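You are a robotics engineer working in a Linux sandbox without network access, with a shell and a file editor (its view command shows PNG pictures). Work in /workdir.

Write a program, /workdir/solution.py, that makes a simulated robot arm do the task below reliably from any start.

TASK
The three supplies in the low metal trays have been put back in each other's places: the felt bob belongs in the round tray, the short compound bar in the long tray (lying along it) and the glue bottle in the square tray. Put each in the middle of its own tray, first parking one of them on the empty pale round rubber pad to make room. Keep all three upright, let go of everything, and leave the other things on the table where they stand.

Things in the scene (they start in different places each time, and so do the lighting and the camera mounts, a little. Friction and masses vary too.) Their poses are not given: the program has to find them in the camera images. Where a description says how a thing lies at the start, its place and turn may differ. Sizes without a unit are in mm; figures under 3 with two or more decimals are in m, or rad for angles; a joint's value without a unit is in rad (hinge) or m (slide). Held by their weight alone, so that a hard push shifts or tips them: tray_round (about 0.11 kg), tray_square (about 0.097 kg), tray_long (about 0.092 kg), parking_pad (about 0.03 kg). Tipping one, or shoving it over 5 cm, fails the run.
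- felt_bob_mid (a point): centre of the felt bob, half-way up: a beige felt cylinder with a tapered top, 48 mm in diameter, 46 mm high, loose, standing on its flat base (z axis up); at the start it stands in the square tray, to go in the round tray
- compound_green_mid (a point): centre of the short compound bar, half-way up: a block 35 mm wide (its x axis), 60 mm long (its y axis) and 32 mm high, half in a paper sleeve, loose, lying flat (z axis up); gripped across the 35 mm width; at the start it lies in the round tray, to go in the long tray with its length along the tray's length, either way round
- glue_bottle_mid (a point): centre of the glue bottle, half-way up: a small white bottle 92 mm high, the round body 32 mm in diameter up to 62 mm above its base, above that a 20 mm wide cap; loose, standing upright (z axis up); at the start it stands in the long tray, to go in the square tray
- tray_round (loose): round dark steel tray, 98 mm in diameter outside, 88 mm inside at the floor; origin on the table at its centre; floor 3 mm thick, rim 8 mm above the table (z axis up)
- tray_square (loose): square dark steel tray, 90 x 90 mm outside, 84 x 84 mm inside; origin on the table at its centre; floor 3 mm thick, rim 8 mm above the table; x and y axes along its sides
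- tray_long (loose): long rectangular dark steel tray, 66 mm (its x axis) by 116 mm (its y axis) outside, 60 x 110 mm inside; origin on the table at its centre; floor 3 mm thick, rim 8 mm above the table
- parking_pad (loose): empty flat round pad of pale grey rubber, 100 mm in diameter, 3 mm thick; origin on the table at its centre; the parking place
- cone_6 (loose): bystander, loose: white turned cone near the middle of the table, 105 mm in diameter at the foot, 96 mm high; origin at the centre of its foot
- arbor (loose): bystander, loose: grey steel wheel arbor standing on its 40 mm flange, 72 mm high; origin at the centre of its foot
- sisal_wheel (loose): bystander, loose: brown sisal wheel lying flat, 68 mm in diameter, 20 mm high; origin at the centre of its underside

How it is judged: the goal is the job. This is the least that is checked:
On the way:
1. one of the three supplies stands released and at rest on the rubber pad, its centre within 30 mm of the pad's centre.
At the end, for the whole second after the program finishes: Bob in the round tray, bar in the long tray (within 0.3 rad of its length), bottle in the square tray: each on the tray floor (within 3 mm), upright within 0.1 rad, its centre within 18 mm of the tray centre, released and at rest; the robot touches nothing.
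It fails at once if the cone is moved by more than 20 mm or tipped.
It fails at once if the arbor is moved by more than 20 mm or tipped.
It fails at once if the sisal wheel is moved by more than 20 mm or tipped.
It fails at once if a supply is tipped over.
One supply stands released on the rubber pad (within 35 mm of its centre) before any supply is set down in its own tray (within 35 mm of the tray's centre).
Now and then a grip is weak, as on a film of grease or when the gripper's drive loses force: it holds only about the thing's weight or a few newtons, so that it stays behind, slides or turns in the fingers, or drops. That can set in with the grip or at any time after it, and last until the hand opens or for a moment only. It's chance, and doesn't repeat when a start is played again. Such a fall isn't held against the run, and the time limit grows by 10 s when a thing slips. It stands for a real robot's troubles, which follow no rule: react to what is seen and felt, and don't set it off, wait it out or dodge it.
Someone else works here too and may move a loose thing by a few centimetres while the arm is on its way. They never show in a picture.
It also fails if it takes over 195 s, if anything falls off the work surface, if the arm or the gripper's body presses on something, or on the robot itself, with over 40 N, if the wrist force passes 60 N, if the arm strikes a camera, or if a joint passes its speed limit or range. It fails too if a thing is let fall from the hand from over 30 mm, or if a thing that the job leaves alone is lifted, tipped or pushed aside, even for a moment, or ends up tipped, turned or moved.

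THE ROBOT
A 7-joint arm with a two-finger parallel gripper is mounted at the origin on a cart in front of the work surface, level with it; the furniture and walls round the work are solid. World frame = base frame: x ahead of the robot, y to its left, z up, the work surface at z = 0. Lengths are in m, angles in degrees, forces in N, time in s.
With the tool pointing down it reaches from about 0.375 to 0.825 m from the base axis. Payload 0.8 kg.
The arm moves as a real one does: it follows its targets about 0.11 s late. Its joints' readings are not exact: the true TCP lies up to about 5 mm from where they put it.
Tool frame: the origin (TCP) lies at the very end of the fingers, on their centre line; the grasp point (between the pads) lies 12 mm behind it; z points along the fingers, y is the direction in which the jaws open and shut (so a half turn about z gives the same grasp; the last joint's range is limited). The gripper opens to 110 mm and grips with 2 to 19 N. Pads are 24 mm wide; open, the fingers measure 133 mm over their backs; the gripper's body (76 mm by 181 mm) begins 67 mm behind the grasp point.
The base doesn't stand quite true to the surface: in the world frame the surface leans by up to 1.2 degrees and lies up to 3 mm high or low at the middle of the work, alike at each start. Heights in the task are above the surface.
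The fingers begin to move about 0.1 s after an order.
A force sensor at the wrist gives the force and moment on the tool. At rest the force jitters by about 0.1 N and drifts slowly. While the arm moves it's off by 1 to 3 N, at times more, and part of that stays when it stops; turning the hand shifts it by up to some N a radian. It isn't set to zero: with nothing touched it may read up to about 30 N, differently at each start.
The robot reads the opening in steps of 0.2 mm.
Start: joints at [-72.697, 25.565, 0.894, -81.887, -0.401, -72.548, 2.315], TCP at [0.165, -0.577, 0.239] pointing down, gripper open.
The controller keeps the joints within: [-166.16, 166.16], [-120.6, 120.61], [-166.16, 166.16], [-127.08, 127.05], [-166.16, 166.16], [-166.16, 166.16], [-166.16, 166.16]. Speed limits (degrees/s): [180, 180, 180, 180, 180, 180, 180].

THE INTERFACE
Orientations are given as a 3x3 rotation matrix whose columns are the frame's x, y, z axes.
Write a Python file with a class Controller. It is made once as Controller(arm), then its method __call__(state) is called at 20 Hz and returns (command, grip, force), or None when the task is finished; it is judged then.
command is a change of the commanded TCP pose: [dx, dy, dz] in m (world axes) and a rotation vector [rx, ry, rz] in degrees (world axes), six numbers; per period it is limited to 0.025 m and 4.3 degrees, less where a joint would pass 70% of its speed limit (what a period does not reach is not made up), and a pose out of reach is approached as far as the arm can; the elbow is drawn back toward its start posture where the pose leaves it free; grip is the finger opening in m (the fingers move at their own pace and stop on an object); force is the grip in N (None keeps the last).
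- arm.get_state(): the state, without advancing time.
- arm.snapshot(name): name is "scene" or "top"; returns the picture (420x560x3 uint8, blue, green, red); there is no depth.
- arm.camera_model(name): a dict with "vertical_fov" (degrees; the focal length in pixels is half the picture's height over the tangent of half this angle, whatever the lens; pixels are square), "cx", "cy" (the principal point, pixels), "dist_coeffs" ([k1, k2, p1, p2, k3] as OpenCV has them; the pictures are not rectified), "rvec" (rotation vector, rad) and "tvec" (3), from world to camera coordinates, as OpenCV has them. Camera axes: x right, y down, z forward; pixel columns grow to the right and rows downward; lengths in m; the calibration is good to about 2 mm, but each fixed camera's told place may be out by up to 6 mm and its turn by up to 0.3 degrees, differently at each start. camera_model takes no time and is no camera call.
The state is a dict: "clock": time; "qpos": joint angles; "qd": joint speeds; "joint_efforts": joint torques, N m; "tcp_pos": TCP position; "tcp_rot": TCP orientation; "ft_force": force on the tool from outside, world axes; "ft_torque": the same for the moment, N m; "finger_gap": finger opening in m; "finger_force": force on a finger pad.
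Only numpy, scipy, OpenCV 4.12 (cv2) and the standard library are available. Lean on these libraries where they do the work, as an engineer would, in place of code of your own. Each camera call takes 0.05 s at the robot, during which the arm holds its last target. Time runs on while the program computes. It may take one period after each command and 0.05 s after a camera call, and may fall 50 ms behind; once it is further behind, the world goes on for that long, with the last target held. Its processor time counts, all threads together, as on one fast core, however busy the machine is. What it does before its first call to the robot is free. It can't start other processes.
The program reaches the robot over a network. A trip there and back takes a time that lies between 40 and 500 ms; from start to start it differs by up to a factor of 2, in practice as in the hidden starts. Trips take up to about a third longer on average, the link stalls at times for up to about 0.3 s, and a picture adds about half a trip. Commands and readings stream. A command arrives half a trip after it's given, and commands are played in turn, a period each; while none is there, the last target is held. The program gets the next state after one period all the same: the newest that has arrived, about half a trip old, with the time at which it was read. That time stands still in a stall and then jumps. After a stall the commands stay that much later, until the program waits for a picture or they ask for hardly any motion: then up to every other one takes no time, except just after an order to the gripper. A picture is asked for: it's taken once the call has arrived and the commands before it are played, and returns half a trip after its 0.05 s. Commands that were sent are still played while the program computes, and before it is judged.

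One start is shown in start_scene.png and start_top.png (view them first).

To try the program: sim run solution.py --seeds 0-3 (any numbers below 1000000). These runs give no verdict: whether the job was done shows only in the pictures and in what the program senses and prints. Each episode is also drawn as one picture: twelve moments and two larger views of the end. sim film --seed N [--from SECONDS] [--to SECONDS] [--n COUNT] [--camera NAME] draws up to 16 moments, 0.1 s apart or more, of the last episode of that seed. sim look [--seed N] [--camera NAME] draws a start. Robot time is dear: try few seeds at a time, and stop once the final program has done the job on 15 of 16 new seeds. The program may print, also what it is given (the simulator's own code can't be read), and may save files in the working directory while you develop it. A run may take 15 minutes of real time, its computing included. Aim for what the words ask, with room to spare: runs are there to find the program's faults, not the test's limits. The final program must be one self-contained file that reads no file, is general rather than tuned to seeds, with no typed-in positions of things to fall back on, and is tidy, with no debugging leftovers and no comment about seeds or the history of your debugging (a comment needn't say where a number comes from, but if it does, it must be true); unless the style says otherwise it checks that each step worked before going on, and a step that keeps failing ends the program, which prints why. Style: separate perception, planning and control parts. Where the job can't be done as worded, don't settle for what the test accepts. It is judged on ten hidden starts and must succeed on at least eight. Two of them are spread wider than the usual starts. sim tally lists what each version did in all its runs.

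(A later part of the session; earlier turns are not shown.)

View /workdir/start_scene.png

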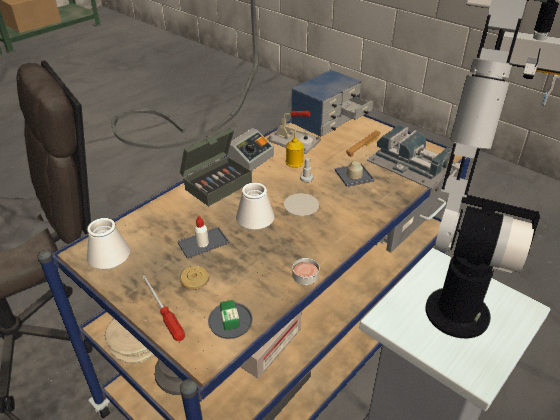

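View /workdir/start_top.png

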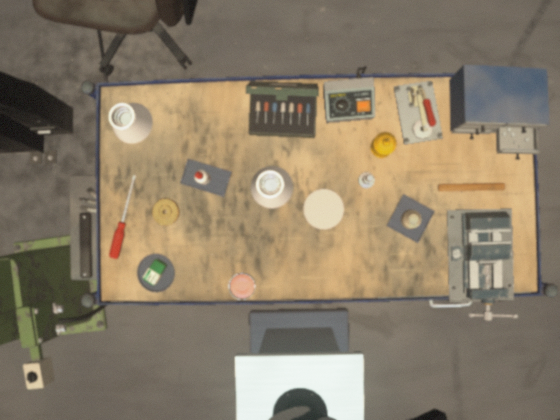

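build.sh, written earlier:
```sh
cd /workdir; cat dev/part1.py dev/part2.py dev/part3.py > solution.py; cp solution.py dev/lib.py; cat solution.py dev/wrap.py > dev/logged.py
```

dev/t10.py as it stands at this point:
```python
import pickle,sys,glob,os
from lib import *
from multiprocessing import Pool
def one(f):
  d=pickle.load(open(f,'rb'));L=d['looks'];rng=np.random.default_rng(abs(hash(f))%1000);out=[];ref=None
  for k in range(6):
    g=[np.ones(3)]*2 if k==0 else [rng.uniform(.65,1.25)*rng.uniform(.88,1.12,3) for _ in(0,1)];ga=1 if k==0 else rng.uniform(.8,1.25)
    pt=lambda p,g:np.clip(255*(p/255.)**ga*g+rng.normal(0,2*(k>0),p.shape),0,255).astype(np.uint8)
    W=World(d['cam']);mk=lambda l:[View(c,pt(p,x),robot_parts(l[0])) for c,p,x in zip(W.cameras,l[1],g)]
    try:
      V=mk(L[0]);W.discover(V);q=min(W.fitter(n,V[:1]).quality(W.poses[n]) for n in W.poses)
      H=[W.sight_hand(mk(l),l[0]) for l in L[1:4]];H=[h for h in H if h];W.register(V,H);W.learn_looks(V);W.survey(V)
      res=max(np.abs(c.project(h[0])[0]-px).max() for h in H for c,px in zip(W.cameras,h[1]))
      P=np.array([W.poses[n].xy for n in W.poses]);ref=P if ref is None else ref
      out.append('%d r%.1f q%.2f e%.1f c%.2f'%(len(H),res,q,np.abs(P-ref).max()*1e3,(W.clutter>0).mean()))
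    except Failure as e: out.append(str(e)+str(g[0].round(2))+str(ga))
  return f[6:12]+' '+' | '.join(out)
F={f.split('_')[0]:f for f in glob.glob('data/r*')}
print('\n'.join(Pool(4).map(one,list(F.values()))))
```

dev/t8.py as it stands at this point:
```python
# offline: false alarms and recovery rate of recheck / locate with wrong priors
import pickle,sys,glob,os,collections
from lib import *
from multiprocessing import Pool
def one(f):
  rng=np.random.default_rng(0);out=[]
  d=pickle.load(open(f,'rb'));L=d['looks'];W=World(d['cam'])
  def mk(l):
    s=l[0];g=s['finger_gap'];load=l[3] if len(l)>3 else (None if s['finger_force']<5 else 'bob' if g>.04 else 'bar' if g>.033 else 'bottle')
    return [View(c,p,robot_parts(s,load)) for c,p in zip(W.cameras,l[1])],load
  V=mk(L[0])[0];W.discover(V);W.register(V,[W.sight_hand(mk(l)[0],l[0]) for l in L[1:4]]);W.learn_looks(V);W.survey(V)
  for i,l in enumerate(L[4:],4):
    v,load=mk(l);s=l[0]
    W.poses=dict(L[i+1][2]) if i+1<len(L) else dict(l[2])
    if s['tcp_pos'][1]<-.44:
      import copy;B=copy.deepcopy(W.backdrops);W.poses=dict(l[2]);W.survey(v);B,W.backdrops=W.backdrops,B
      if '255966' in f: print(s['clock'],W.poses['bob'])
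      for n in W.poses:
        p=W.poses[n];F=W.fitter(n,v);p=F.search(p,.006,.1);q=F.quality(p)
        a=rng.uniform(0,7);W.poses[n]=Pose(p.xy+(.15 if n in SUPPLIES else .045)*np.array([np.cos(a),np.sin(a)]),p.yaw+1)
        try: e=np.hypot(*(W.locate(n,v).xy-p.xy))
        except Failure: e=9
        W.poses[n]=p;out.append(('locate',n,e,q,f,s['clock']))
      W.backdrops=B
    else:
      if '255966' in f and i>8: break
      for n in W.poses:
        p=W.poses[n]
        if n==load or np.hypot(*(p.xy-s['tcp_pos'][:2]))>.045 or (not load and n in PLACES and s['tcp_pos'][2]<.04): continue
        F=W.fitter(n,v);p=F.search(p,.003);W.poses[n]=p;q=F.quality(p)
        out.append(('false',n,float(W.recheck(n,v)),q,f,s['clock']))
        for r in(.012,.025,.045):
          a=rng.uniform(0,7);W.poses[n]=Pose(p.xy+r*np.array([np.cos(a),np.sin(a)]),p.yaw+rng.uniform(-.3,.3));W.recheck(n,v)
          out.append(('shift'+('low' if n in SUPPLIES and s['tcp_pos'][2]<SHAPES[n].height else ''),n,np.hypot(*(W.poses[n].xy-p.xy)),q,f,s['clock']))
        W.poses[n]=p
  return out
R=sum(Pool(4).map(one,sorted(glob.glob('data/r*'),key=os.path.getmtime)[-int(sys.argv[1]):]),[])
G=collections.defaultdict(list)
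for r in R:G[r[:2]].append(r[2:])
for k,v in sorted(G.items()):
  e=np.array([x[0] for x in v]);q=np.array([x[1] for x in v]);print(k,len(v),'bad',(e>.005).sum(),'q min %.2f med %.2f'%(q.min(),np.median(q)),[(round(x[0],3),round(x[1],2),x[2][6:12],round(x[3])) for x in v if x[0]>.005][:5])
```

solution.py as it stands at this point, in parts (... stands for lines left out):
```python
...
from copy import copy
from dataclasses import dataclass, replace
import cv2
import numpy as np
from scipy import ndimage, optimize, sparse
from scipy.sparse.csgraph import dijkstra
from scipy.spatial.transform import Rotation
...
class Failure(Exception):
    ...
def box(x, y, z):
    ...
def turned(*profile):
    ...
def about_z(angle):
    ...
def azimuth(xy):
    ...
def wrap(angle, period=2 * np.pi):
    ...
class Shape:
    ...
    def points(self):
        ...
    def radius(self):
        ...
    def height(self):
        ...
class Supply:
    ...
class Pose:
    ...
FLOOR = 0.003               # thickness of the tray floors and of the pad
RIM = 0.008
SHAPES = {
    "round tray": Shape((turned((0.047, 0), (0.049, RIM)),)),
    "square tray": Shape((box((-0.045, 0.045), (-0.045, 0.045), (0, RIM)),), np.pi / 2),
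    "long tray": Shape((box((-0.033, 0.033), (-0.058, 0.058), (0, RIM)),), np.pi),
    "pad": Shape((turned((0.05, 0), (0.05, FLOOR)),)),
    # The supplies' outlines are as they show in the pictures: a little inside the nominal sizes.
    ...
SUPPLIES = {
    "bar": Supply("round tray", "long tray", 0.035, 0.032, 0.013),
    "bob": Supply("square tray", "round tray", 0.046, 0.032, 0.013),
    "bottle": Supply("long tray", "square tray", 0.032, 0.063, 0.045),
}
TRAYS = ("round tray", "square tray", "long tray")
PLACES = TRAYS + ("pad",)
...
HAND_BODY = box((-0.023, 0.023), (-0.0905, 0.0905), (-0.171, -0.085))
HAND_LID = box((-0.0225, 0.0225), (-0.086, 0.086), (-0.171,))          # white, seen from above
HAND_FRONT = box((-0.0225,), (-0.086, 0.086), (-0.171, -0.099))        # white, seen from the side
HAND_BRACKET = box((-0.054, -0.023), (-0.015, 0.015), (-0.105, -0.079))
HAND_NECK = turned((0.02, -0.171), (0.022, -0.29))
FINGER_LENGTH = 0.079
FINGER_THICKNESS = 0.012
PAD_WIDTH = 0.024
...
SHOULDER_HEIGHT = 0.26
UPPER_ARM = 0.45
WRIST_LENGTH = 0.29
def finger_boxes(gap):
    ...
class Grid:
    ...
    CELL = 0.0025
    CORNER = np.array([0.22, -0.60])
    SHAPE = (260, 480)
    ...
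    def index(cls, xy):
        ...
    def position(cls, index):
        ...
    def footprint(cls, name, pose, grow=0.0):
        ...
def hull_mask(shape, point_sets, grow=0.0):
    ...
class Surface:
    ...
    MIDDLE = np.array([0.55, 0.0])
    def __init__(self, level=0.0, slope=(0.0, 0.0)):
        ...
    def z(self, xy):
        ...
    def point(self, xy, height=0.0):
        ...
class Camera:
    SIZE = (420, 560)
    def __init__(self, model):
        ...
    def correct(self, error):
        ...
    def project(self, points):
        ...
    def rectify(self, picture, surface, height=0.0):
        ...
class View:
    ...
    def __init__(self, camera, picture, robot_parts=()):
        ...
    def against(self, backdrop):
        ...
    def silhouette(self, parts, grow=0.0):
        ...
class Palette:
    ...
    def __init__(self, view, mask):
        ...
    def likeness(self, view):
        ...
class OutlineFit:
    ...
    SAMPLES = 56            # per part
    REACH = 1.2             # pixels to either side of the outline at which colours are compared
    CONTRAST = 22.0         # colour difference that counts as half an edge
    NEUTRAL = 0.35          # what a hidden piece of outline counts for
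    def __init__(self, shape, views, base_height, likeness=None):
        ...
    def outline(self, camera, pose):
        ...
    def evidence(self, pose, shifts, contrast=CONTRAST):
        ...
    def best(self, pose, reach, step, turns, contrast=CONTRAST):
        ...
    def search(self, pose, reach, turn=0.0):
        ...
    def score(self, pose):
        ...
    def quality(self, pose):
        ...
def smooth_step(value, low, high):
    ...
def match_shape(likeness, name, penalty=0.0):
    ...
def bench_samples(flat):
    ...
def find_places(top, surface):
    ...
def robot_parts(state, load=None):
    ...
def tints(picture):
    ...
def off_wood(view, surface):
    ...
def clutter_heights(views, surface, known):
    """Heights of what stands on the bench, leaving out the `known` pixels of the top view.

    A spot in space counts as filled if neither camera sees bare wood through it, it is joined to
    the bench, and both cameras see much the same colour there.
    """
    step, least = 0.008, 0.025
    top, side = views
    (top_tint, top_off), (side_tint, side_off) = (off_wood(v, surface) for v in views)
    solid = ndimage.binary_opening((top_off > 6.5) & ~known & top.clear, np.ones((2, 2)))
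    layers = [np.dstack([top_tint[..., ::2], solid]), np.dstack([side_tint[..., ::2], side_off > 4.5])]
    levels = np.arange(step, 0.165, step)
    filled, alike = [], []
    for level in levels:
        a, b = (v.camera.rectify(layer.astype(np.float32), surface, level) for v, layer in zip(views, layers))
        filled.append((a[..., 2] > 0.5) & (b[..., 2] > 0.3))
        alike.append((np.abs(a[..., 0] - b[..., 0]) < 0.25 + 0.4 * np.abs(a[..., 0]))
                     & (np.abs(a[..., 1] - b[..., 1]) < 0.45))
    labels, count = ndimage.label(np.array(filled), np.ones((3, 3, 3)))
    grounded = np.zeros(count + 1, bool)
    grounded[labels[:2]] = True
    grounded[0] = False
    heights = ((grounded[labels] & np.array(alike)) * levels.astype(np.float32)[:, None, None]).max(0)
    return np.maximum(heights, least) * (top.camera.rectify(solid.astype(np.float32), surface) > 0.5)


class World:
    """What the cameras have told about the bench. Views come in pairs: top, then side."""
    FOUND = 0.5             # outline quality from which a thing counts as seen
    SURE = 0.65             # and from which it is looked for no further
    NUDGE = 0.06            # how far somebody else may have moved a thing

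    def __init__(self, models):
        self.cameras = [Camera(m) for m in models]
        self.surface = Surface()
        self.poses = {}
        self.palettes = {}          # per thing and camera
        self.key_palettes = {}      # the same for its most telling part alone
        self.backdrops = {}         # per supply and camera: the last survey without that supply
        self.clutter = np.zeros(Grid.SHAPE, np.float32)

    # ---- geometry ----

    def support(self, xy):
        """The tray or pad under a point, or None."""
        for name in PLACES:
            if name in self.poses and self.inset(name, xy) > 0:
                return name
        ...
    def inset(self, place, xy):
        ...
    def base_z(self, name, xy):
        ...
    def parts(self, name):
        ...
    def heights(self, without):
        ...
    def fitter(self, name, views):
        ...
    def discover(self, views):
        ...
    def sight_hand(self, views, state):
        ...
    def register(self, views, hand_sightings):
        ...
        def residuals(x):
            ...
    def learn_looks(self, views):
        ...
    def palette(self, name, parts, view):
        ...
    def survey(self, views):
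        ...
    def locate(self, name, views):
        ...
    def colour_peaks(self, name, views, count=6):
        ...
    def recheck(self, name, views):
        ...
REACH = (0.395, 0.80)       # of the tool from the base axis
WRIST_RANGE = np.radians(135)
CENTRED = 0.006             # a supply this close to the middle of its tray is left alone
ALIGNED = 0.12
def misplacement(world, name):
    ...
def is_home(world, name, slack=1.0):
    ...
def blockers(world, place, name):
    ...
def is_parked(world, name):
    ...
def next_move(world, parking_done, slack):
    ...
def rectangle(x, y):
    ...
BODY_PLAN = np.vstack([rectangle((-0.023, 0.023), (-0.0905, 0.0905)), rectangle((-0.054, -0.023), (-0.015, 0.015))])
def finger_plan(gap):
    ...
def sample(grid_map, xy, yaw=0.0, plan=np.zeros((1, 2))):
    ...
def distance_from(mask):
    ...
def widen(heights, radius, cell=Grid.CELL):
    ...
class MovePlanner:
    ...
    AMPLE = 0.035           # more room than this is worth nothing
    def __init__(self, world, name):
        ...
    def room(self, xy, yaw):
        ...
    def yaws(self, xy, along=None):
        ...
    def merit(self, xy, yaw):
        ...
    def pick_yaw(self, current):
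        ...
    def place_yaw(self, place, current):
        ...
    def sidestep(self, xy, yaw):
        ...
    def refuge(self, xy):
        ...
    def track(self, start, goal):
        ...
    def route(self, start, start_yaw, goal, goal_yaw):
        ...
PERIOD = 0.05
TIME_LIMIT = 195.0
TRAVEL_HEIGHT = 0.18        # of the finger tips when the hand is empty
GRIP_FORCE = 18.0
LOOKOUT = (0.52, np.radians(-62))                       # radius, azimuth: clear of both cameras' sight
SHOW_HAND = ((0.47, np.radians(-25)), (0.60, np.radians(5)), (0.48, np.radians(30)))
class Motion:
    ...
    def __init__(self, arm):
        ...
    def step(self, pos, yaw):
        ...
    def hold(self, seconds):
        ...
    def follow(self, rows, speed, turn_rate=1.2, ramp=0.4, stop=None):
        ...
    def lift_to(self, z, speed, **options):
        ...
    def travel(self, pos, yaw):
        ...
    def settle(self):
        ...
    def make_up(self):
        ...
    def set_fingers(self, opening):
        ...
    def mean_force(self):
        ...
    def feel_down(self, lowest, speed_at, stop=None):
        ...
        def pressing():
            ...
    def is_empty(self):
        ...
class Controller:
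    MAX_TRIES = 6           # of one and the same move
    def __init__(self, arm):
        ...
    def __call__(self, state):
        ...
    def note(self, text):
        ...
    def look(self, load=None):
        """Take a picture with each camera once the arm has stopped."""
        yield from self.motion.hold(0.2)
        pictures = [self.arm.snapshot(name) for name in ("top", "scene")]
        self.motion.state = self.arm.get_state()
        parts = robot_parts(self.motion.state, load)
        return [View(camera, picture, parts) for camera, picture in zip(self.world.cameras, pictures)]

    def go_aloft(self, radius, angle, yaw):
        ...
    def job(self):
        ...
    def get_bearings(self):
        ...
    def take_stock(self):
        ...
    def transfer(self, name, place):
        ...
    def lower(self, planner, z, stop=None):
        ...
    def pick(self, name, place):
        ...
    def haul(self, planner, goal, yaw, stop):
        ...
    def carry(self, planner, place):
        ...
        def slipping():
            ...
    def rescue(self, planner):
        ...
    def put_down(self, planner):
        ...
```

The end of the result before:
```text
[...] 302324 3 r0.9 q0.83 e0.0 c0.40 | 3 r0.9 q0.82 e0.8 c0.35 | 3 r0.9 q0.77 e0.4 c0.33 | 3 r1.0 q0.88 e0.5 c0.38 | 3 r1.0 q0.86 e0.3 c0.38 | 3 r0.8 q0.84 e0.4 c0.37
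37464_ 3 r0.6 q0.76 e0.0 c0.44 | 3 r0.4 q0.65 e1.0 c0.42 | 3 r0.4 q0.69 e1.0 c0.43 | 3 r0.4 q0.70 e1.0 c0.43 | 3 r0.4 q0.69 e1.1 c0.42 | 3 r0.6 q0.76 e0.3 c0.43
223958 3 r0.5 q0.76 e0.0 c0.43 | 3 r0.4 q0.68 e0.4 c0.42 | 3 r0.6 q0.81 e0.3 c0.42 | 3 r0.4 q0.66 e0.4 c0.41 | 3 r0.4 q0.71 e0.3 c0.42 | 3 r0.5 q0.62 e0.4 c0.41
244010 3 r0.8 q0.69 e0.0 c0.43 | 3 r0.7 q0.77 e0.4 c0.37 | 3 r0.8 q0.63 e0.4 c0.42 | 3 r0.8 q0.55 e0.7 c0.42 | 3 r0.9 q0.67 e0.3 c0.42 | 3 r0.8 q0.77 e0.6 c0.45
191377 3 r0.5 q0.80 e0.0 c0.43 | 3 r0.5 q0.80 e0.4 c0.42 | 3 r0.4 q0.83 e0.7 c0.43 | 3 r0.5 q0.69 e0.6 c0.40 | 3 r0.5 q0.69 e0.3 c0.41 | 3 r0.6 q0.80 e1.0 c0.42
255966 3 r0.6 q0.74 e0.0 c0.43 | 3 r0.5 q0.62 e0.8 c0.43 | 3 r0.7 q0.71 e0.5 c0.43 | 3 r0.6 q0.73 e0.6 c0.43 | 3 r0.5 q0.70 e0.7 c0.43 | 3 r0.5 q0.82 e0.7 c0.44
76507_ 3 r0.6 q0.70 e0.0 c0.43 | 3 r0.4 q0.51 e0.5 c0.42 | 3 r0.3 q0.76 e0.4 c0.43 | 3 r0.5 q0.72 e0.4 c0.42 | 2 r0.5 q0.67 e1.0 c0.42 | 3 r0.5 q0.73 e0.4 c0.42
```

```bash
cd /workdir; python3 - <<'E'
s=open('dev/part2.py').read()
s=s.replace('''        self.surface = Surface()
        self.poses''','''        self.gains = None
        self.surface = Surface()
        self.poses''')
s=s.replace('''    # ---- geometry ----
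''','''    def views(self, pictures, hiding_parts):
        """Views of a pair of pictures, brightened throughout if the first pair was dim."""
        if self.gains is None:
            self.gains = [max(1.0, 150 / np.median(bench_samples(camera.rectify(picture, self.surface))))
                          for camera, picture in zip(self.cameras, pictures)]
        return [View(camera, cv2.convertScaleAbs(picture, alpha=gain), hiding_parts)
                for camera, picture, gain in zip(self.cameras, pictures, self.gains)]

    # ---- geometry ----
''')
open('dev/part2.py','w').write(s)
s=open('dev/part3.py').read()
s=s.replace('''        parts = robot_parts(self.motion.state, load)
        return [View(camera, picture, parts) for camera, picture in zip(self.world.cameras, pictures)]
''','''        return self.world.views(pictures, robot_parts(self.motion.state, load))
''')
open('dev/part3.py','w').write(s)
s=open('dev/t10.py').read()
s=s.replace("[View(c,pt(p,x),robot_parts(l[0])) for c,p,x in zip(W.cameras,l[1],g)]","W.views([pt(p,x) for p,x in zip(l[1],g)],robot_parts(l[0]))")
open('dev/t10.py','w').write(s)
s=open('dev/t8.py').read()
s=s.replace("[View(c,p,robot_parts(s,load)) for c,p in zip(W.cameras,l[1])]","W.views(l[1],robot_parts(s,load))").replace("  d=pickle","  if '255966' in f: return []\n  d=pickle")
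open('dev/t8.py','w').write(s)
E
sh dev/build.sh; export OMP_NUM_THREADS=1 OPENBLAS_NUM_THREADS=1; python3 dev/t10.py | grep -o 'q0...' | sort | head -3;  python3 dev/t8.py 20 | sed 's/np.float64//g' | cut -c1-170; cat solution.py | sed -n '330,1000p'
```

```text
q0.67
q0.67
q0.67
('false', 'bar') 68 bad 0 q min 0.21 med 0.73 []
('false', 'bob') 35 bad 0 q min 0.43 med 0.79 []
('false', 'bottle') 34 bad 0 q min 0.65 med 0.73 []
('false', 'long tray') 40 bad 0 q min 0.74 med 0.79 []
('false', 'pad') 38 bad 0 q min 0.70 med 0.83 []
('false', 'round tray') 30 bad 0 q min 0.75 med 0.86 []
('false', 'square tray') 36 bad 0 q min 0.72 med 0.82 []
('locate', 'bar') 72 bad 0 q min 0.68 med 0.74 []
('locate', 'bob') 72 bad 1 q min 0.63 med 0.89 [((0.007), 0.67, '162004', 49)]
('locate', 'bottle') 72 bad 0 q min 0.69 med 0.75 []
('locate', 'long tray') 72 bad 0 q min 0.70 med 0.79 []
('locate', 'pad') 72 bad 1 q min 0.73 med 0.86 [((0.005), 0.84, '329013', 62)]
('locate', 'round tray') 72 bad 0 q min 0.75 med 0.82 []
('locate', 'square tray') 72 bad 0 q min 0.71 med 0.81 []
('shift', 'bar') 105 bad 1 q min 0.65 med 0.73 [((0.027), 0.71, '244010', 33)]
('shift', 'bob') 57 bad 3 q min 0.45 med 0.79 [((0.012), 0.45, '191377', 41), ((0.025), 0.45, '191377', 41), ((0.045), 0.45, '191377', 41)]
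('shift', 'bottle') 54 bad 0 q min 0.65 med 0.70 []
('shift', 'long tray') 120 bad 0 q min 0.74 med 0.79 []
('shift', 'pad') 114 bad 0 q min 0.70 med 0.83 []
('shift', 'round tray') 90 bad 0 q min 0.75 med 0.86 []
('shift', 'square tray') 108 bad 0 q min 0.72 med 0.82 []
('shiftlow', 'bar') 99 bad 26 q min 0.21 med 0.74 [((0.012), 0.75, '302324', 83), ((0.035), 0.75, '302324', 83), ((0.028), 0.75, '302324', 83), ((0.012), 0.7, '329013', 9
('shiftlow', 'bob') 48 bad 4 q min 0.43 med 0.79 [((0.012), 0.71, '250836', 38), ((0.012), 0.43, '191377', 44), ((0.025), 0.43, '191377', 44), ((0.045), 0.43, '191377', 4
('shiftlow', 'bottle') 48 bad 13 q min 0.67 med 0.77 [((0.012), 0.82, '302324', 59), ((0.034), 0.82, '302324', 59), ((0.012), 0.71, '329013', 68), ((0.02), 0.71, '329013'
        inside = hull_mask((2 * half + 1,) * 2, [corners])
        depth = ndimage.distance_transform_edt(inside)
        band = (depth > 1.5) & (depth < 6)
        around = ~inside & (ndimage.distance_transform_edt(~inside) < 4)
        score = cv2.filter2D(likeness, -1, band / band.sum() - around / around.sum()) - penalty
        peak = np.unravel_index(score.argmax(), score.shape)
        results.append((float(score[peak]), Pose(Grid.position(peak), yaw)))
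    return max(results, key=lambda r: r[0])[1]


def bench_samples(flat):
    """The colours in the middle of the rectified bench, which is mostly bare wood."""
    rows, columns = Grid.SHAPE
    return flat[rows // 5:3 * rows // 5, columns // 5:4 * columns // 5].reshape(-1, 3)


def find_places(top, surface):
    """Rough poses of the trays (dark, cool) and the pad (pale, even) in a view from above."""
    flat = top.camera.rectify(top.picture, surface, RIM / 2).astype(np.float32) + 1
    blue, _, red = cv2.split(np.log(flat / np.median(bench_samples(flat), 0)).astype(np.float32))
    steel = smooth_step(blue - 2 * red, 0.35, 0.85) * smooth_step(red, -0.1, -0.3)
    poses = {}
    for name in ("long tray", "square tray", "round tray"):
        poses[name] = match_shape(steel, name)
        steel[Grid.footprint(name, poses[name])] = 0
    disc = cv2.getStructuringElement(cv2.MORPH_ELLIPSE, (33, 33)).astype(np.float32)
    disc /= disc.sum()
    variance = cv2.filter2D(blue ** 2, -1, disc) - cv2.filter2D(blue, -1, disc) ** 2
    poses["pad"] = match_shape(smooth_step(blue, 0.05, 0.3), "pad", 5 * np.sqrt(np.abs(variance)))
    return poses


def robot_parts(state, load=None):
    """Convex point sets that cover the hand, any supply in it and, roughly, the arm."""
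    rot, pos = state["tcp_rot"], state["tcp_pos"]
    hand = [HAND_BODY, HAND_BRACKET, HAND_NECK, *finger_boxes(state["finger_gap"])]
    if load:
        hanging = SHAPES[load].points - [0, 0, SUPPLIES[load].tip_height]
        hand.append(hanging[:, [1, 0, 2]] * [1, 1, -1])
    swing, lean = np.radians(state["qpos"][:2])
    shoulder = np.array([0, 0, SHOULDER_HEIGHT])
    elbow = shoulder + UPPER_ARM * about_z(swing) @ [np.sin(lean), 0, np.cos(lean)]
    wrist = pos - WRIST_LENGTH * rot[:, 2]
    left = about_z(azimuth(pos))[:, 1]
    ball = turned((0.6, -0.8), (1, 0), (0.6, 0.8))
    arm = [np.vstack([wrist + 0.03 * ball, wrist + 0.06 * left + 0.035 * ball]),
           np.vstack([wrist + 0.03 * left + 0.025 * ball, elbow + 0.02 * left + 0.07 * ball]),
           np.vstack([elbow + 0.08 * ball, shoulder + 0.1 * ball])]
    return [part @ rot.T + pos for part in hand] + arm


def tints(picture):
    """Per pixel: blue against red, green against both, and brightness, all as logarithms."""
    blue, green, red = cv2.split(np.log(cv2.GaussianBlur(picture, (0, 0), 0.8).astype(np.float32) + 8))
    return np.dstack([blue - red, green - (blue + red) / 2, (blue + green + red) / 3])


def off_wood(view, surface):
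    """Per pixel: the tints relative to bare wood, and by how many deviations they differ from it."""
    tint = tints(view.picture)
    samples = bench_samples(view.camera.rectify(tint, surface))[::7]
    keep = (np.abs(samples - np.median(samples, 0)) < (0.25, 0.06, 0.4)).all(1)
    for _ in range(5):
        mean = samples[keep].mean(0)
        whiten = np.linalg.inv(np.linalg.cholesky(np.cov(samples[keep].T))).astype(np.float32)
        keep = np.linalg.norm((samples - mean) @ whiten.T, axis=1) < 3.5
    return tint - mean, np.linalg.norm(cv2.transform(tint - mean, whiten), axis=2)


def clutter_heights(views, surface, known):
    """Heights of what stands on the bench, leaving out the `known` pixels of the top view.

    A spot in space counts as filled if neither camera sees bare wood through it, it is joined to
    the bench, and both cameras see much the same colour there.
    """
    step, least = 0.008, 0.025
    top, side = views
    (top_tint, top_off), (side_tint, side_off) = (off_wood(v, surface) for v in views)
    solid = ndimage.binary_opening((top_off > 6.5) & ~known & top.clear, np.ones((2, 2)))
    layers = [np.dstack([top_tint[..., ::2], solid]), np.dstack([side_tint[..., ::2], side_off > 4.5])]
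    levels = np.arange(step, 0.165, step)
    filled, alike = [], []
    for level in levels:
        a, b = (v.camera.rectify(layer.astype(np.float32), surface, level) for v, layer in zip(views, layers))
        filled.append((a[..., 2] > 0.5) & (b[..., 2] > 0.3))
        alike.append((np.abs(a[..., 0] - b[..., 0]) < 0.25 + 0.4 * np.abs(a[..., 0]))
                     & (np.abs(a[..., 1] - b[..., 1]) < 0.45))
    labels, count = ndimage.label(np.array(filled), np.ones((3, 3, 3)))
    grounded = np.zeros(count + 1, bool)
    grounded[labels[:2]] = True
    grounded[0] = False
    heights = ((grounded[labels] & np.array(alike)) * levels.astype(np.float32)[:, None, None]).max(0)
    return np.maximum(heights, least) * (top.camera.rectify(solid.astype(np.float32), surface) > 0.5)


class World:
    """What the cameras have told about the bench. Views come in pairs: top, then side."""
    FOUND = 0.5             # outline quality from which a thing counts as seen
    SURE = 0.65             # and from which it is looked for no further
    NUDGE = 0.06            # how far somebody else may have moved a thing

    def __init__(self, models):
        self.cameras = [Camera(m) for m in models]
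        self.gains = None
        self.surface = Surface()
        self.poses = {}
        self.palettes = {}          # per thing and camera
        self.key_palettes = {}      # the same for its most telling part alone
        self.backdrops = {}         # per supply and camera: the last survey without that supply
        self.clutter = np.zeros(Grid.SHAPE, np.float32)

    def views(self, pictures, hiding_parts):
        """Views of a pair of pictures, brightened throughout if the first pair was dim."""
        if self.gains is None:
            self.gains = [max(1.0, 150 / np.median(bench_samples(camera.rectify(picture, self.surface))))
                          for camera, picture in zip(self.cameras, pictures)]
        return [View(camera, cv2.convertScaleAbs(picture, alpha=gain), hiding_parts)
                for camera, picture, gain in zip(self.cameras, pictures, self.gains)]

    # ---- geometry ----

    def support(self, xy):
        """The tray or pad under a point, or None."""
        for name in PLACES:
            if name in self.poses and self.inset(name, xy) > 0:
                return name
        return None

    def inset(self, place, xy):
        """How far inside the edge of a tray or the pad a point is."""
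        pose, shape = self.poses[place], SHAPES[place]
        local = about_z(pose.yaw)[:2, :2].T @ (xy - pose.xy)
        if not shape.period:
            return shape.radius - np.hypot(*local)
        return (shape.points[:, :2].max(0) - np.abs(local)).min()

    def base_z(self, name, xy):
        raised = name in SUPPLIES and self.support(xy)
        return self.surface.z(xy) + (FLOOR if raised else 0.0)

    def parts(self, name):
        pose = self.poses[name]
        origin = np.r_[pose.xy, self.base_z(name, pose.xy)]
        return [part @ about_z(pose.yaw).T + origin for part in SHAPES[name].parts]

    def heights(self, without):
        """Height map of everything on the bench but one supply."""
        heights = self.clutter.copy()
        for name, pose in self.poses.items():
            if name != without:
                top = SHAPES[name].height + (FLOOR if name in SUPPLIES else 0)
                heights = np.maximum(heights, top * Grid.footprint(name, pose))
        return heights

    def fitter(self, name, views):
        likeness = [p.likeness(v) for p, v in zip(self.palettes[name], views)] if self.palettes else None
        if name in self.backdrops:
            views = [view.against(backdrop) for view, backdrop in zip(views, self.backdrops[name])]
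        return OutlineFit(SHAPES[name], views, lambda xy: self.base_z(name, xy), likeness)

    # ---- first sight ----

    def discover(self, views):
        """Find all things in the top view; the supplies are looked for in their starting trays."""
        rough = find_places(views[0], self.surface)
        for name in PLACES + tuple(SUPPLIES):
            fit = self.fitter(name, views[:1])
            if name in PLACES:
                self.poses[name] = fit.search(rough[name], 0.006, 0.14)
            else:
                self.poses[name] = fit.search(self.poses[SUPPLIES[name].start], 0.03, np.pi)
            if fit.quality(self.poses[name]) < self.FOUND:
                raise Failure(f"the {name} is not to be seen")

    def sight_hand(self, views, state):
        """Where the middle of the hand's lid is according to the arm, and its pixel in each view."""
        rot, pos = state["tcp_rot"], state["tcp_pos"]
        lid = rot @ HAND_LID.mean(0)
        pixels = []
        for view, faces in zip(views, ([HAND_LID], [HAND_LID, HAND_FRONT])):
            view = View(view.camera, view.picture)
            white = smooth_step(view.picture.min(2), 45.0, 90.0)
            fit = OutlineFit(Shape(tuple(face @ rot.T for face in faces)), [view], lambda xy: pos[2], [white])
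            pose = fit.search(Pose(pos[:2]), 0.027)
            if fit.quality(pose) < self.FOUND:
                return None
            pixels.append(view.camera.project(np.r_[pose.xy, pos[2]] + lid)[0])
        return pos + lid, np.array(pixels)

    def register(self, views, hand_sightings):
        """Adjust both cameras and the bench plane to agree with each other and with the arm."""
        marks = []
        for name in PLACES:
            fit = self.fitter(name, views[1:])
            poses = self.poses[name], fit.search(self.poses[name], 0.036)
            if fit.quality(poses[1]) > self.FOUND:
                marks.append((poses[0].xy, np.array([camera.project(self.surface.point(pose.xy))[0]
                                                     for camera, pose in zip(self.cameras, poses)])))
        if len(marks) < 2:
            raise Failure("the side camera sees too few trays to be registered")
        spread = np.array(([0.004] * 3 + [0.003] * 3) * 2 + [0.005, 0.015, 0.015])
        seen = np.array([pixels for _, pixels in marks + hand_sightings])
        noise = np.array([0.4] * len(marks) + [0.6] * len(hand_sightings))[:, None, None]

        def residuals(x):
            errors = x[:15] * spread
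            self.surface = Surface(errors[12], errors[13:])
            points = [self.surface.point(xy + 0.01 * shift) for (xy, _), shift in zip(marks, x[15:].reshape(-1, 2))]
            points += [point for point, _ in hand_sightings]
            for camera, error in zip(self.cameras, errors[:12].reshape(2, 6)):
                camera.correct(error)
            expected = np.stack([camera.project(np.array(points)) for camera in self.cameras], 1)
            return np.r_[x[:15], ((expected - seen) / noise).ravel()]

        solution = optimize.least_squares(residuals, np.zeros(15 + 2 * len(marks)), loss="soft_l1", f_scale=2)
        residuals(solution.x)

    def learn_looks(self, views):
        """Fit all things in both registered views, and note their colours and backdrops."""
        for name, pose in self.poses.items():
            self.poses[name] = self.fitter(name, views).search(pose, 0.021, 0.1)
        for name in SUPPLIES:
            self.backdrops[name] = [
                View(v.camera, cv2.inpaint(v.picture, np.uint8(v.silhouette(self.parts(name), 3)), 2,
                                           cv2.INPAINT_TELEA)).colour for v in views]
        for name in self.poses:
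            self.palettes[name] = [self.palette(name, self.parts(name), v) for v in views]
            self.key_palettes[name] = [self.palette(name, self.parts(name)[-1:], v) for v in views]

    def palette(self, name, parts, view):
        mask = ndimage.binary_erosion(view.silhouette(parts))
        if name in PLACES:
            mask &= ~view.silhouette([part for supply in SUPPLIES for part in self.parts(supply)], 2)
        return Palette(view, mask)

    # ---- keeping track ----

    def survey(self, views):
        """Update everything from views that the arm leaves clear."""
        for name in PLACES + tuple(SUPPLIES):
            self.poses[name] = self.locate(name, views)
        for name in SUPPLIES:
            for view, backdrop in zip(views, self.backdrops[name]):
                bare = view.clear & ~view.silhouette(self.parts(name), 4)
                np.copyto(backdrop, view.colour, where=bare[..., None])
        known = views[0].silhouette([part for name in self.poses for part in self.parts(name)], 4)
        self.clutter = clutter_heights(views, self.surface, known)

    def locate(self, name, views):
        """The best fit near where the thing was, or wherever else its colours show."""
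        fit = self.fitter(name, views)
        poses = [fit.search(self.poses[name], 0.03, 0.3)]
        if fit.quality(poses[0]) < self.SURE:
            poses.append(fit.search(self.poses[name], self.NUDGE, np.pi))
            poses += [fit.search(Pose(xy), 0.018, np.pi) for xy in self.colour_peaks(name, views)]
< truncated lines 283-401 >
...se on the way: low, so that a fall is harmless, but with the
        # finger tips high enough to pass over the supply once it has fallen instead of dragging it.
        self.lift = SHAPES[name].height + FLOOR + 0.006 - self.supply.tip_height
        tips = FLOOR + self.supply.tip_height
        self.finger_room = distance_from(self.heights > tips - 0.002)
        self.body_room = distance_from(self.heights > tips + FINGER_LENGTH - 0.01)

    def room(self, xy, yaw):
        """The gap between the open hand, lowered at xy, and the nearest thing that it could hit."""
        gaps = np.r_[sample(self.finger_room, xy, yaw, finger_plan(self.opening)),
                     sample(self.body_room, xy, yaw, BODY_PLAN)]
        return min(gaps.min(), self.AMPLE) - 0.01 * np.mean(gaps == 0)

    def yaws(self, xy, along=None):
        """Yaws that the wrist can take at xy: all of them, or those that grip across a long thing."""
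        middle = azimuth(xy)
        if along is None:
            return middle + np.linspace(-2.0, 2.0, 33)
        yaws = middle + wrap(along + np.pi / 2 - middle, np.pi) + np.pi * np.arange(-1, 2)
        return yaws[np.abs(yaws - middle) < WRIST_RANGE]

    def merit(self, xy, yaw):
        """Room counts most; after that, not turning the hand's end to the side camera."""
        sight = azimuth(xy - self.world.cameras[1].centre[:2])
        return self.room(xy, yaw) + 0.004 * abs(np.cos(yaw - sight))

    def pick_yaw(self, current):
        pose = self.world.poses[self.name]
        yaws = self.yaws(pose.xy, pose.yaw if SHAPES[self.name].period else None)
        return max(yaws, key=lambda yaw: self.merit(pose.xy, yaw) - 0.001 * abs(yaw - current))

    def place_yaw(self, place, current):
        pose = self.world.poses[place]
        aligned = SHAPES[self.name].period and place == self.supply.home
        yaws = self.yaws(pose.xy, pose.yaw if aligned else None)
        return max(yaws, key=lambda yaw: self.merit(pose.xy, yaw) - 0.003 * abs(yaw - current))

    def sidestep(self, xy, yaw):
        """A spot a little way along the jaws' line, on the side where the hand's body has more room."""
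        spots = [xy + side * 0.007 * about_z(yaw)[:2, 1] for side in (-1, 1)]
        return max(spots, key=lambda spot: np.sqrt(sample(self.body_room, spot, yaw, BODY_PLAN)).mean())

    def refuge(self, xy):
        """The nearest spot where the load can be stood flat: bare bench, or a free tray or pad."""
        clear = ((distance_from(self.heights > 0) > SHAPES[self.name].radius + 0.006)
                 & (self.finger_room > self.opening / 2 + 0.02) & (self.body_room > 0.1))
        spots = Grid.position(np.argwhere(clear))
        radii = np.hypot(*spots.T)
        spots = np.vstack([spots[(radii > REACH[0]) & (radii < REACH[1])]]
                          + [self.world.poses[p].xy for p in PLACES if not blockers(self.world, p, self.name)])
        return spots[np.linalg.norm(spots - xy, axis=1).argmin()]

    def track(self, start, goal):
        """A smooth track over the bench that keeps well away from things where it can."""
        pool = 4
        cell = pool * Grid.CELL
        rows, columns = np.array(Grid.SHAPE) // pool
        heights = self.heights.reshape(rows, pool, columns, pool).max((1, 3))
        xy = Grid.position(np.stack(np.mgrid[:rows, :columns], -1) * pool + (pool - 1) / 2)
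        radius = np.hypot(xy[..., 0], xy[..., 1])
        body = self.lift + self.supply.tip_height + FINGER_LENGTH - 0.015
        things = heights * (heights > RIM + 0.002)
        cost = (1 + 250 * widen(heights, 0.05, cell) + 40 * widen(things, 0.07, cell)
                + 20 * widen(things, 0.09, cell) + 150 * widen(np.maximum(heights - body, 0), 0.1, cell)
                + 100 * ((radius < REACH[0]) | (radius > REACH[1]))).ravel()
        index = np.arange(rows * columns).reshape(rows, columns)
        padded = np.pad(index, 2, constant_values=-1)
        tails, heads, weights = [], [], []
        for di, dj in ((0, 1), (1, 0), (1, 1), (1, -1), (1, 2), (2, 1), (1, -2), (2, -1)):
            beside = padded[2 + di:2 + di + rows, 2 + dj:2 + dj + columns]
            tails.append(index[beside >= 0])
            heads.append(beside[beside >= 0])
            weights.append(np.hypot(di, dj) * (cost[tails[-1]] + cost[heads[-1]]))
        graph = sparse.csr_matrix((np.concatenate(weights), (np.concatenate(tails), np.concatenate(heads))),
                                  shape=(index.size, index.size))
        xy = xy.reshape(-1, 2)
        first, last = (np.linalg.norm(xy - p, axis=1).argmin() for p in (start, goal))
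        _, towards = dijkstra(graph, directed=False, indices=last, return_predecessors=True)
        nodes = [first]
        while nodes[-1] != last:
            nodes.append(towards[nodes[-1]])
        points = np.vstack([start, xy[nodes[1:-1]], goal])
        along = np.r_[0, np.cumsum(np.linalg.norm(np.diff(points, axis=0), axis=1))]
        even = np.linspace(0, along[-1], max(int(along[-1] / 0.005), 12))
        points = np.c_[np.interp(even, along, points[:, 0]), np.interp(even, along, points[:, 1])]
        chord = np.linspace(start, goal, len(points))
        mirrored = np.pad(points - chord, ((12, 12), (0, 0)), mode="reflect", reflect_type="odd")
        return chord + ndimage.gaussian_filter1d(mirrored, 3, axis=0)[12:-12]

    def route(self, start, start_yaw, goal, goal_yaw):
        """Rows of tool x, y, z and yaw: low over the bench, and rising only to clear things."""
        xy = self.track(start, goal)
        yaws = np.linspace(start_yaw, goal_yaw, len(xy))
        lifts = np.full(len(xy), self.lift)
        under_load = widen(self.heights, max(SHAPES[self.name].radius, 0.03) + 0.012)
        under_body = widen(self.heights, 0.012)
        body = self.supply.tip_height + FINGER_LENGTH
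        for i, (point, yaw) in enumerate(zip(xy, yaws)):
            lifts[i] = max(lifts[i], sample(under_load, point).max() + 0.015,
                           sample(under_body, point, yaw, BODY_PLAN).max() + 0.012 - body)
        apart = np.linalg.norm(xy[:, None] - xy[None], axis=2)
        lifts = (lifts[None] - 1.2 * np.maximum(apart - 0.015, 0)).max(1)
        return np.c_[xy, self.world.surface.z(xy) + lifts + self.supply.tip_height, yaws]


# ======================================================================================
# Control
# ======================================================================================

PERIOD = 0.05
TIME_LIMIT = 195.0
TRAVEL_HEIGHT = 0.18        # of the finger tips when the hand is empty
GRIP_FORCE = 18.0
LOOKOUT = (0.52, np.radians(-62))                       # radius, azimuth: clear of both cameras' sight
SHOW_HAND = ((0.47, np.radians(-25)), (0.60, np.radians(5)), (0.48, np.radians(30)))


class Motion:
    """Streams tool motions. The methods are generators that yield one command per period."""

    def __init__(self, arm):
        self.arm = arm
        self.state = arm.get_state()
        self.pos = self.state["tcp_pos"].copy()
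        self.rot = self.state["tcp_rot"].copy()
        self.yaw = azimuth(self.rot[:, 0])
        self.opening = self.state["finger_gap"]

    def step(self, pos, yaw):
        rot = about_z(yaw) @ np.diag([1.0, -1.0, -1.0])
        turn = Rotation.from_matrix(rot @ self.rot.T).as_rotvec(degrees=True)
        command = np.r_[pos - self.pos, turn]
        self.pos, self.rot, self.yaw = np.array(pos), rot, yaw
        return command, self.opening, GRIP_FORCE

    def hold(self, seconds):
        for _ in range(round(seconds / PERIOD)):
            yield self.step(self.pos, self.yaw)

    def follow(self, rows, speed, turn_rate=1.2, ramp=0.4, stop=None):
        """Pass smoothly along rows of x, y, z and yaw; False if `stop` cut the motion short."""
        rows = np.vstack([np.r_[self.pos, self.yaw], rows])
        steps = np.diff(rows, axis=0)
        times = np.r_[0, np.cumsum(np.maximum(np.linalg.norm(steps[:, :3], axis=1) / speed,
                                              np.abs(steps[:, 3]) / turn_rate) + 1e-6)]
        window = np.hanning(round(ramp / PERIOD) + 2)[1:-1]
        ticks = np.arange(1 - window.size, times[-1] / PERIOD + window.size) * PERIOD
        path = [np.convolve(np.interp(ticks, times, column), window / window.sum(), "valid") for column in rows.T]
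        for row in np.transpose(path)[1:]:
            if stop and stop():
                return False
            yield self.step(row[:3], row[3])
        return True

    def lift_to(self, z, speed, **options):
        return (yield from self.follow([np.r_[self.pos[:2], z, self.yaw]], speed, **options))

    def travel(self, pos, yaw):
        """Rise, swing round the base at a safe height, and come down to a point."""
        height = max(TRAVEL_HEIGHT, pos[2])
        radii = np.linspace(np.hypot(*self.pos[:2]), np.hypot(*pos[:2]), 20)
        angles = np.linspace(azimuth(self.pos), azimuth(pos), 20)
        arc = np.c_[radii * np.cos(angles), radii * np.sin(angles), np.full(20, height), np.linspace(self.yaw, yaw, 20)]
        yield from self.follow(np.vstack([arc, np.r_[pos, yaw]]), 0.36)

    def settle(self):
        """Wait until the readings show the arm at rest after all that it was sent."""
        for _ in range(30):
            before = self.state
            yield from self.hold(PERIOD)
            moved = np.linalg.norm(self.state["tcp_pos"] - before["tcp_pos"])
            if (moved < 0.004 * (self.state["clock"] - before["clock"])
                    and np.linalg.norm(self.state["tcp_pos"] - self.pos) < 0.004):
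                return

    def make_up(self):
        """With the arm at rest, send again whatever part of the motion it did not carry out."""
        goal = np.r_[self.pos, self.yaw]
        turn = Rotation.from_matrix(self.state["tcp_rot"] @ self.rot.T).magnitude()
        if np.linalg.norm(self.state["tcp_pos"] - self.pos) < 0.004 and turn < 0.03:
            return
        self.pos, self.rot = self.state["tcp_pos"].copy(), self.state["tcp_rot"].copy()
        self.yaw += wrap(azimuth(self.rot[:, 0]) - self.yaw)
        yield from self.follow([goal], 0.05)
        yield from self.settle()

    def set_fingers(self, opening):
        """Order an opening and wait until the fingers have moved and stopped."""
        self.opening = opening
        before, readings = self.state["finger_gap"], {}
        for _ in range(60):
            yield from self.hold(PERIOD)
            gap = readings[self.state["clock"]] = self.state["finger_gap"]
            recent = list(readings.values())[-3:]
            if abs(gap - opening) < 0.002 or (abs(gap - before) > 0.003 and np.ptp(recent) < 0.0005):
                return

    def mean_force(self):
        forces = []
        for _ in range(3):
            yield from self.hold(PERIOD)
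            forces.append(self.state["ft_force"][2])
        return np.mean(forces)

    def feel_down(self, lowest, speed_at, stop=None):
        """Creep down to a height at the most. On contact, ease off and return True."""
        yield from self.settle()
        unloaded = yield from self.mean_force()

        def pressing():
            return self.state["ft_force"][2] - unloaded > 2.5

        read_at = None
        while not pressing() and self.pos[2] > lowest and not (stop and stop()):
            fresh, read_at = self.state["clock"] != read_at, self.state["clock"]
            yield self.step(self.pos - [0, 0, fresh * speed_at(self.pos[2]) * PERIOD], self.yaw)
        for _ in range(12):
            if pressing():
                yield from self.lift_to(self.state["tcp_pos"][2] - 0.0008, 0.04, ramp=0.1)
                return True
            yield from self.hold(PERIOD)
        return False

    def is_empty(self):
        """Whether the gripping fingers have closed on nothing."""
        return self.state["finger_gap"] < max(0.008, self.opening + 0.002)


class Controller:
    MAX_TRIES = 6           # of one and the same move

    def __init__(self, arm):
        self.arm = arm
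        self.motion = Motion(arm)
        self.world = World([arm.camera_model(name) for name in ("top", "scene")])
        self.steps = self.job()

    def __call__(self, state):
        self.motion.state = state
        try:
            return next(self.steps, None)
        except Failure as failure:
            print(f"Giving up: {failure}.")
            return None

    def note(self, text):
        print(f"{self.motion.state['clock']:6.1f} s  {text}")

    def look(self, load=None):
        """Take a picture with each camera once the arm has stopped."""
        yield from self.motion.hold(0.2)
        pictures = [self.arm.snapshot(name) for name in ("top", "scene")]
        self.motion.state = self.arm.get_state()
        return self.world.views(pictures, robot_parts(self.motion.state, load))

    def go_aloft(self, radius, angle, yaw):
        yield from self.motion.travel(np.array([radius * np.cos(angle), radius * np.sin(angle), TRAVEL_HEIGHT]), yaw)

    def job(self):
        yield from self.get_bearings()
        parking_done = False
        tries, deliveries = {}, dict.fromkeys(SUPPLIES, 0)
        while True:
            hurried = self.motion.state["clock"] > TIME_LIMIT - 60
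            slack = {name: 2.2 if hurried or count > 1 else 1.0 for name, count in deliveries.items()}
            move = next_move(self.world, parking_done, slack)
            if move is None:
                break
            name, place = move
            tries[move] = tries.get(move, 0) + 1
            if tries[move] > self.MAX_TRIES:
                raise Failure(f"the {name} could not be put on the {place}")
            self.note(f"{name} to the {place}")
            if (yield from self.transfer(name, place)) and place != "pad":
                deliveries[name] += 1
            yield from self.take_stock()
            parking_done = parking_done or is_parked(self.world, name)
        self.note("done: " + ", ".join(f"{name} {1000 * misplacement(self.world, name)[0]:.0f} mm off centre"
                                       for name in SUPPLIES))

    def get_bearings(self):
        """Find the things, then show the hand to both cameras to register them to the arm."""
        views = yield from self.look()
        self.world.discover(views)
        sightings = []
        for radius, angle in SHOW_HAND:
            yield from self.go_aloft(radius, angle, -0.4)
            sightings.append(self.world.sight_hand((yield from self.look()), self.motion.state))
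        sightings = [s for s in sightings if s is not None]
        if not sightings:
            raise Failure("the cameras do not see the hand")
        self.world.register(views, sightings)
        self.world.learn_looks(views)
        self.world.survey(views)

    def take_stock(self):
        """Move out of sight and find everything anew; a thing may need a moment to come to rest."""
        radius, angle = LOOKOUT
```

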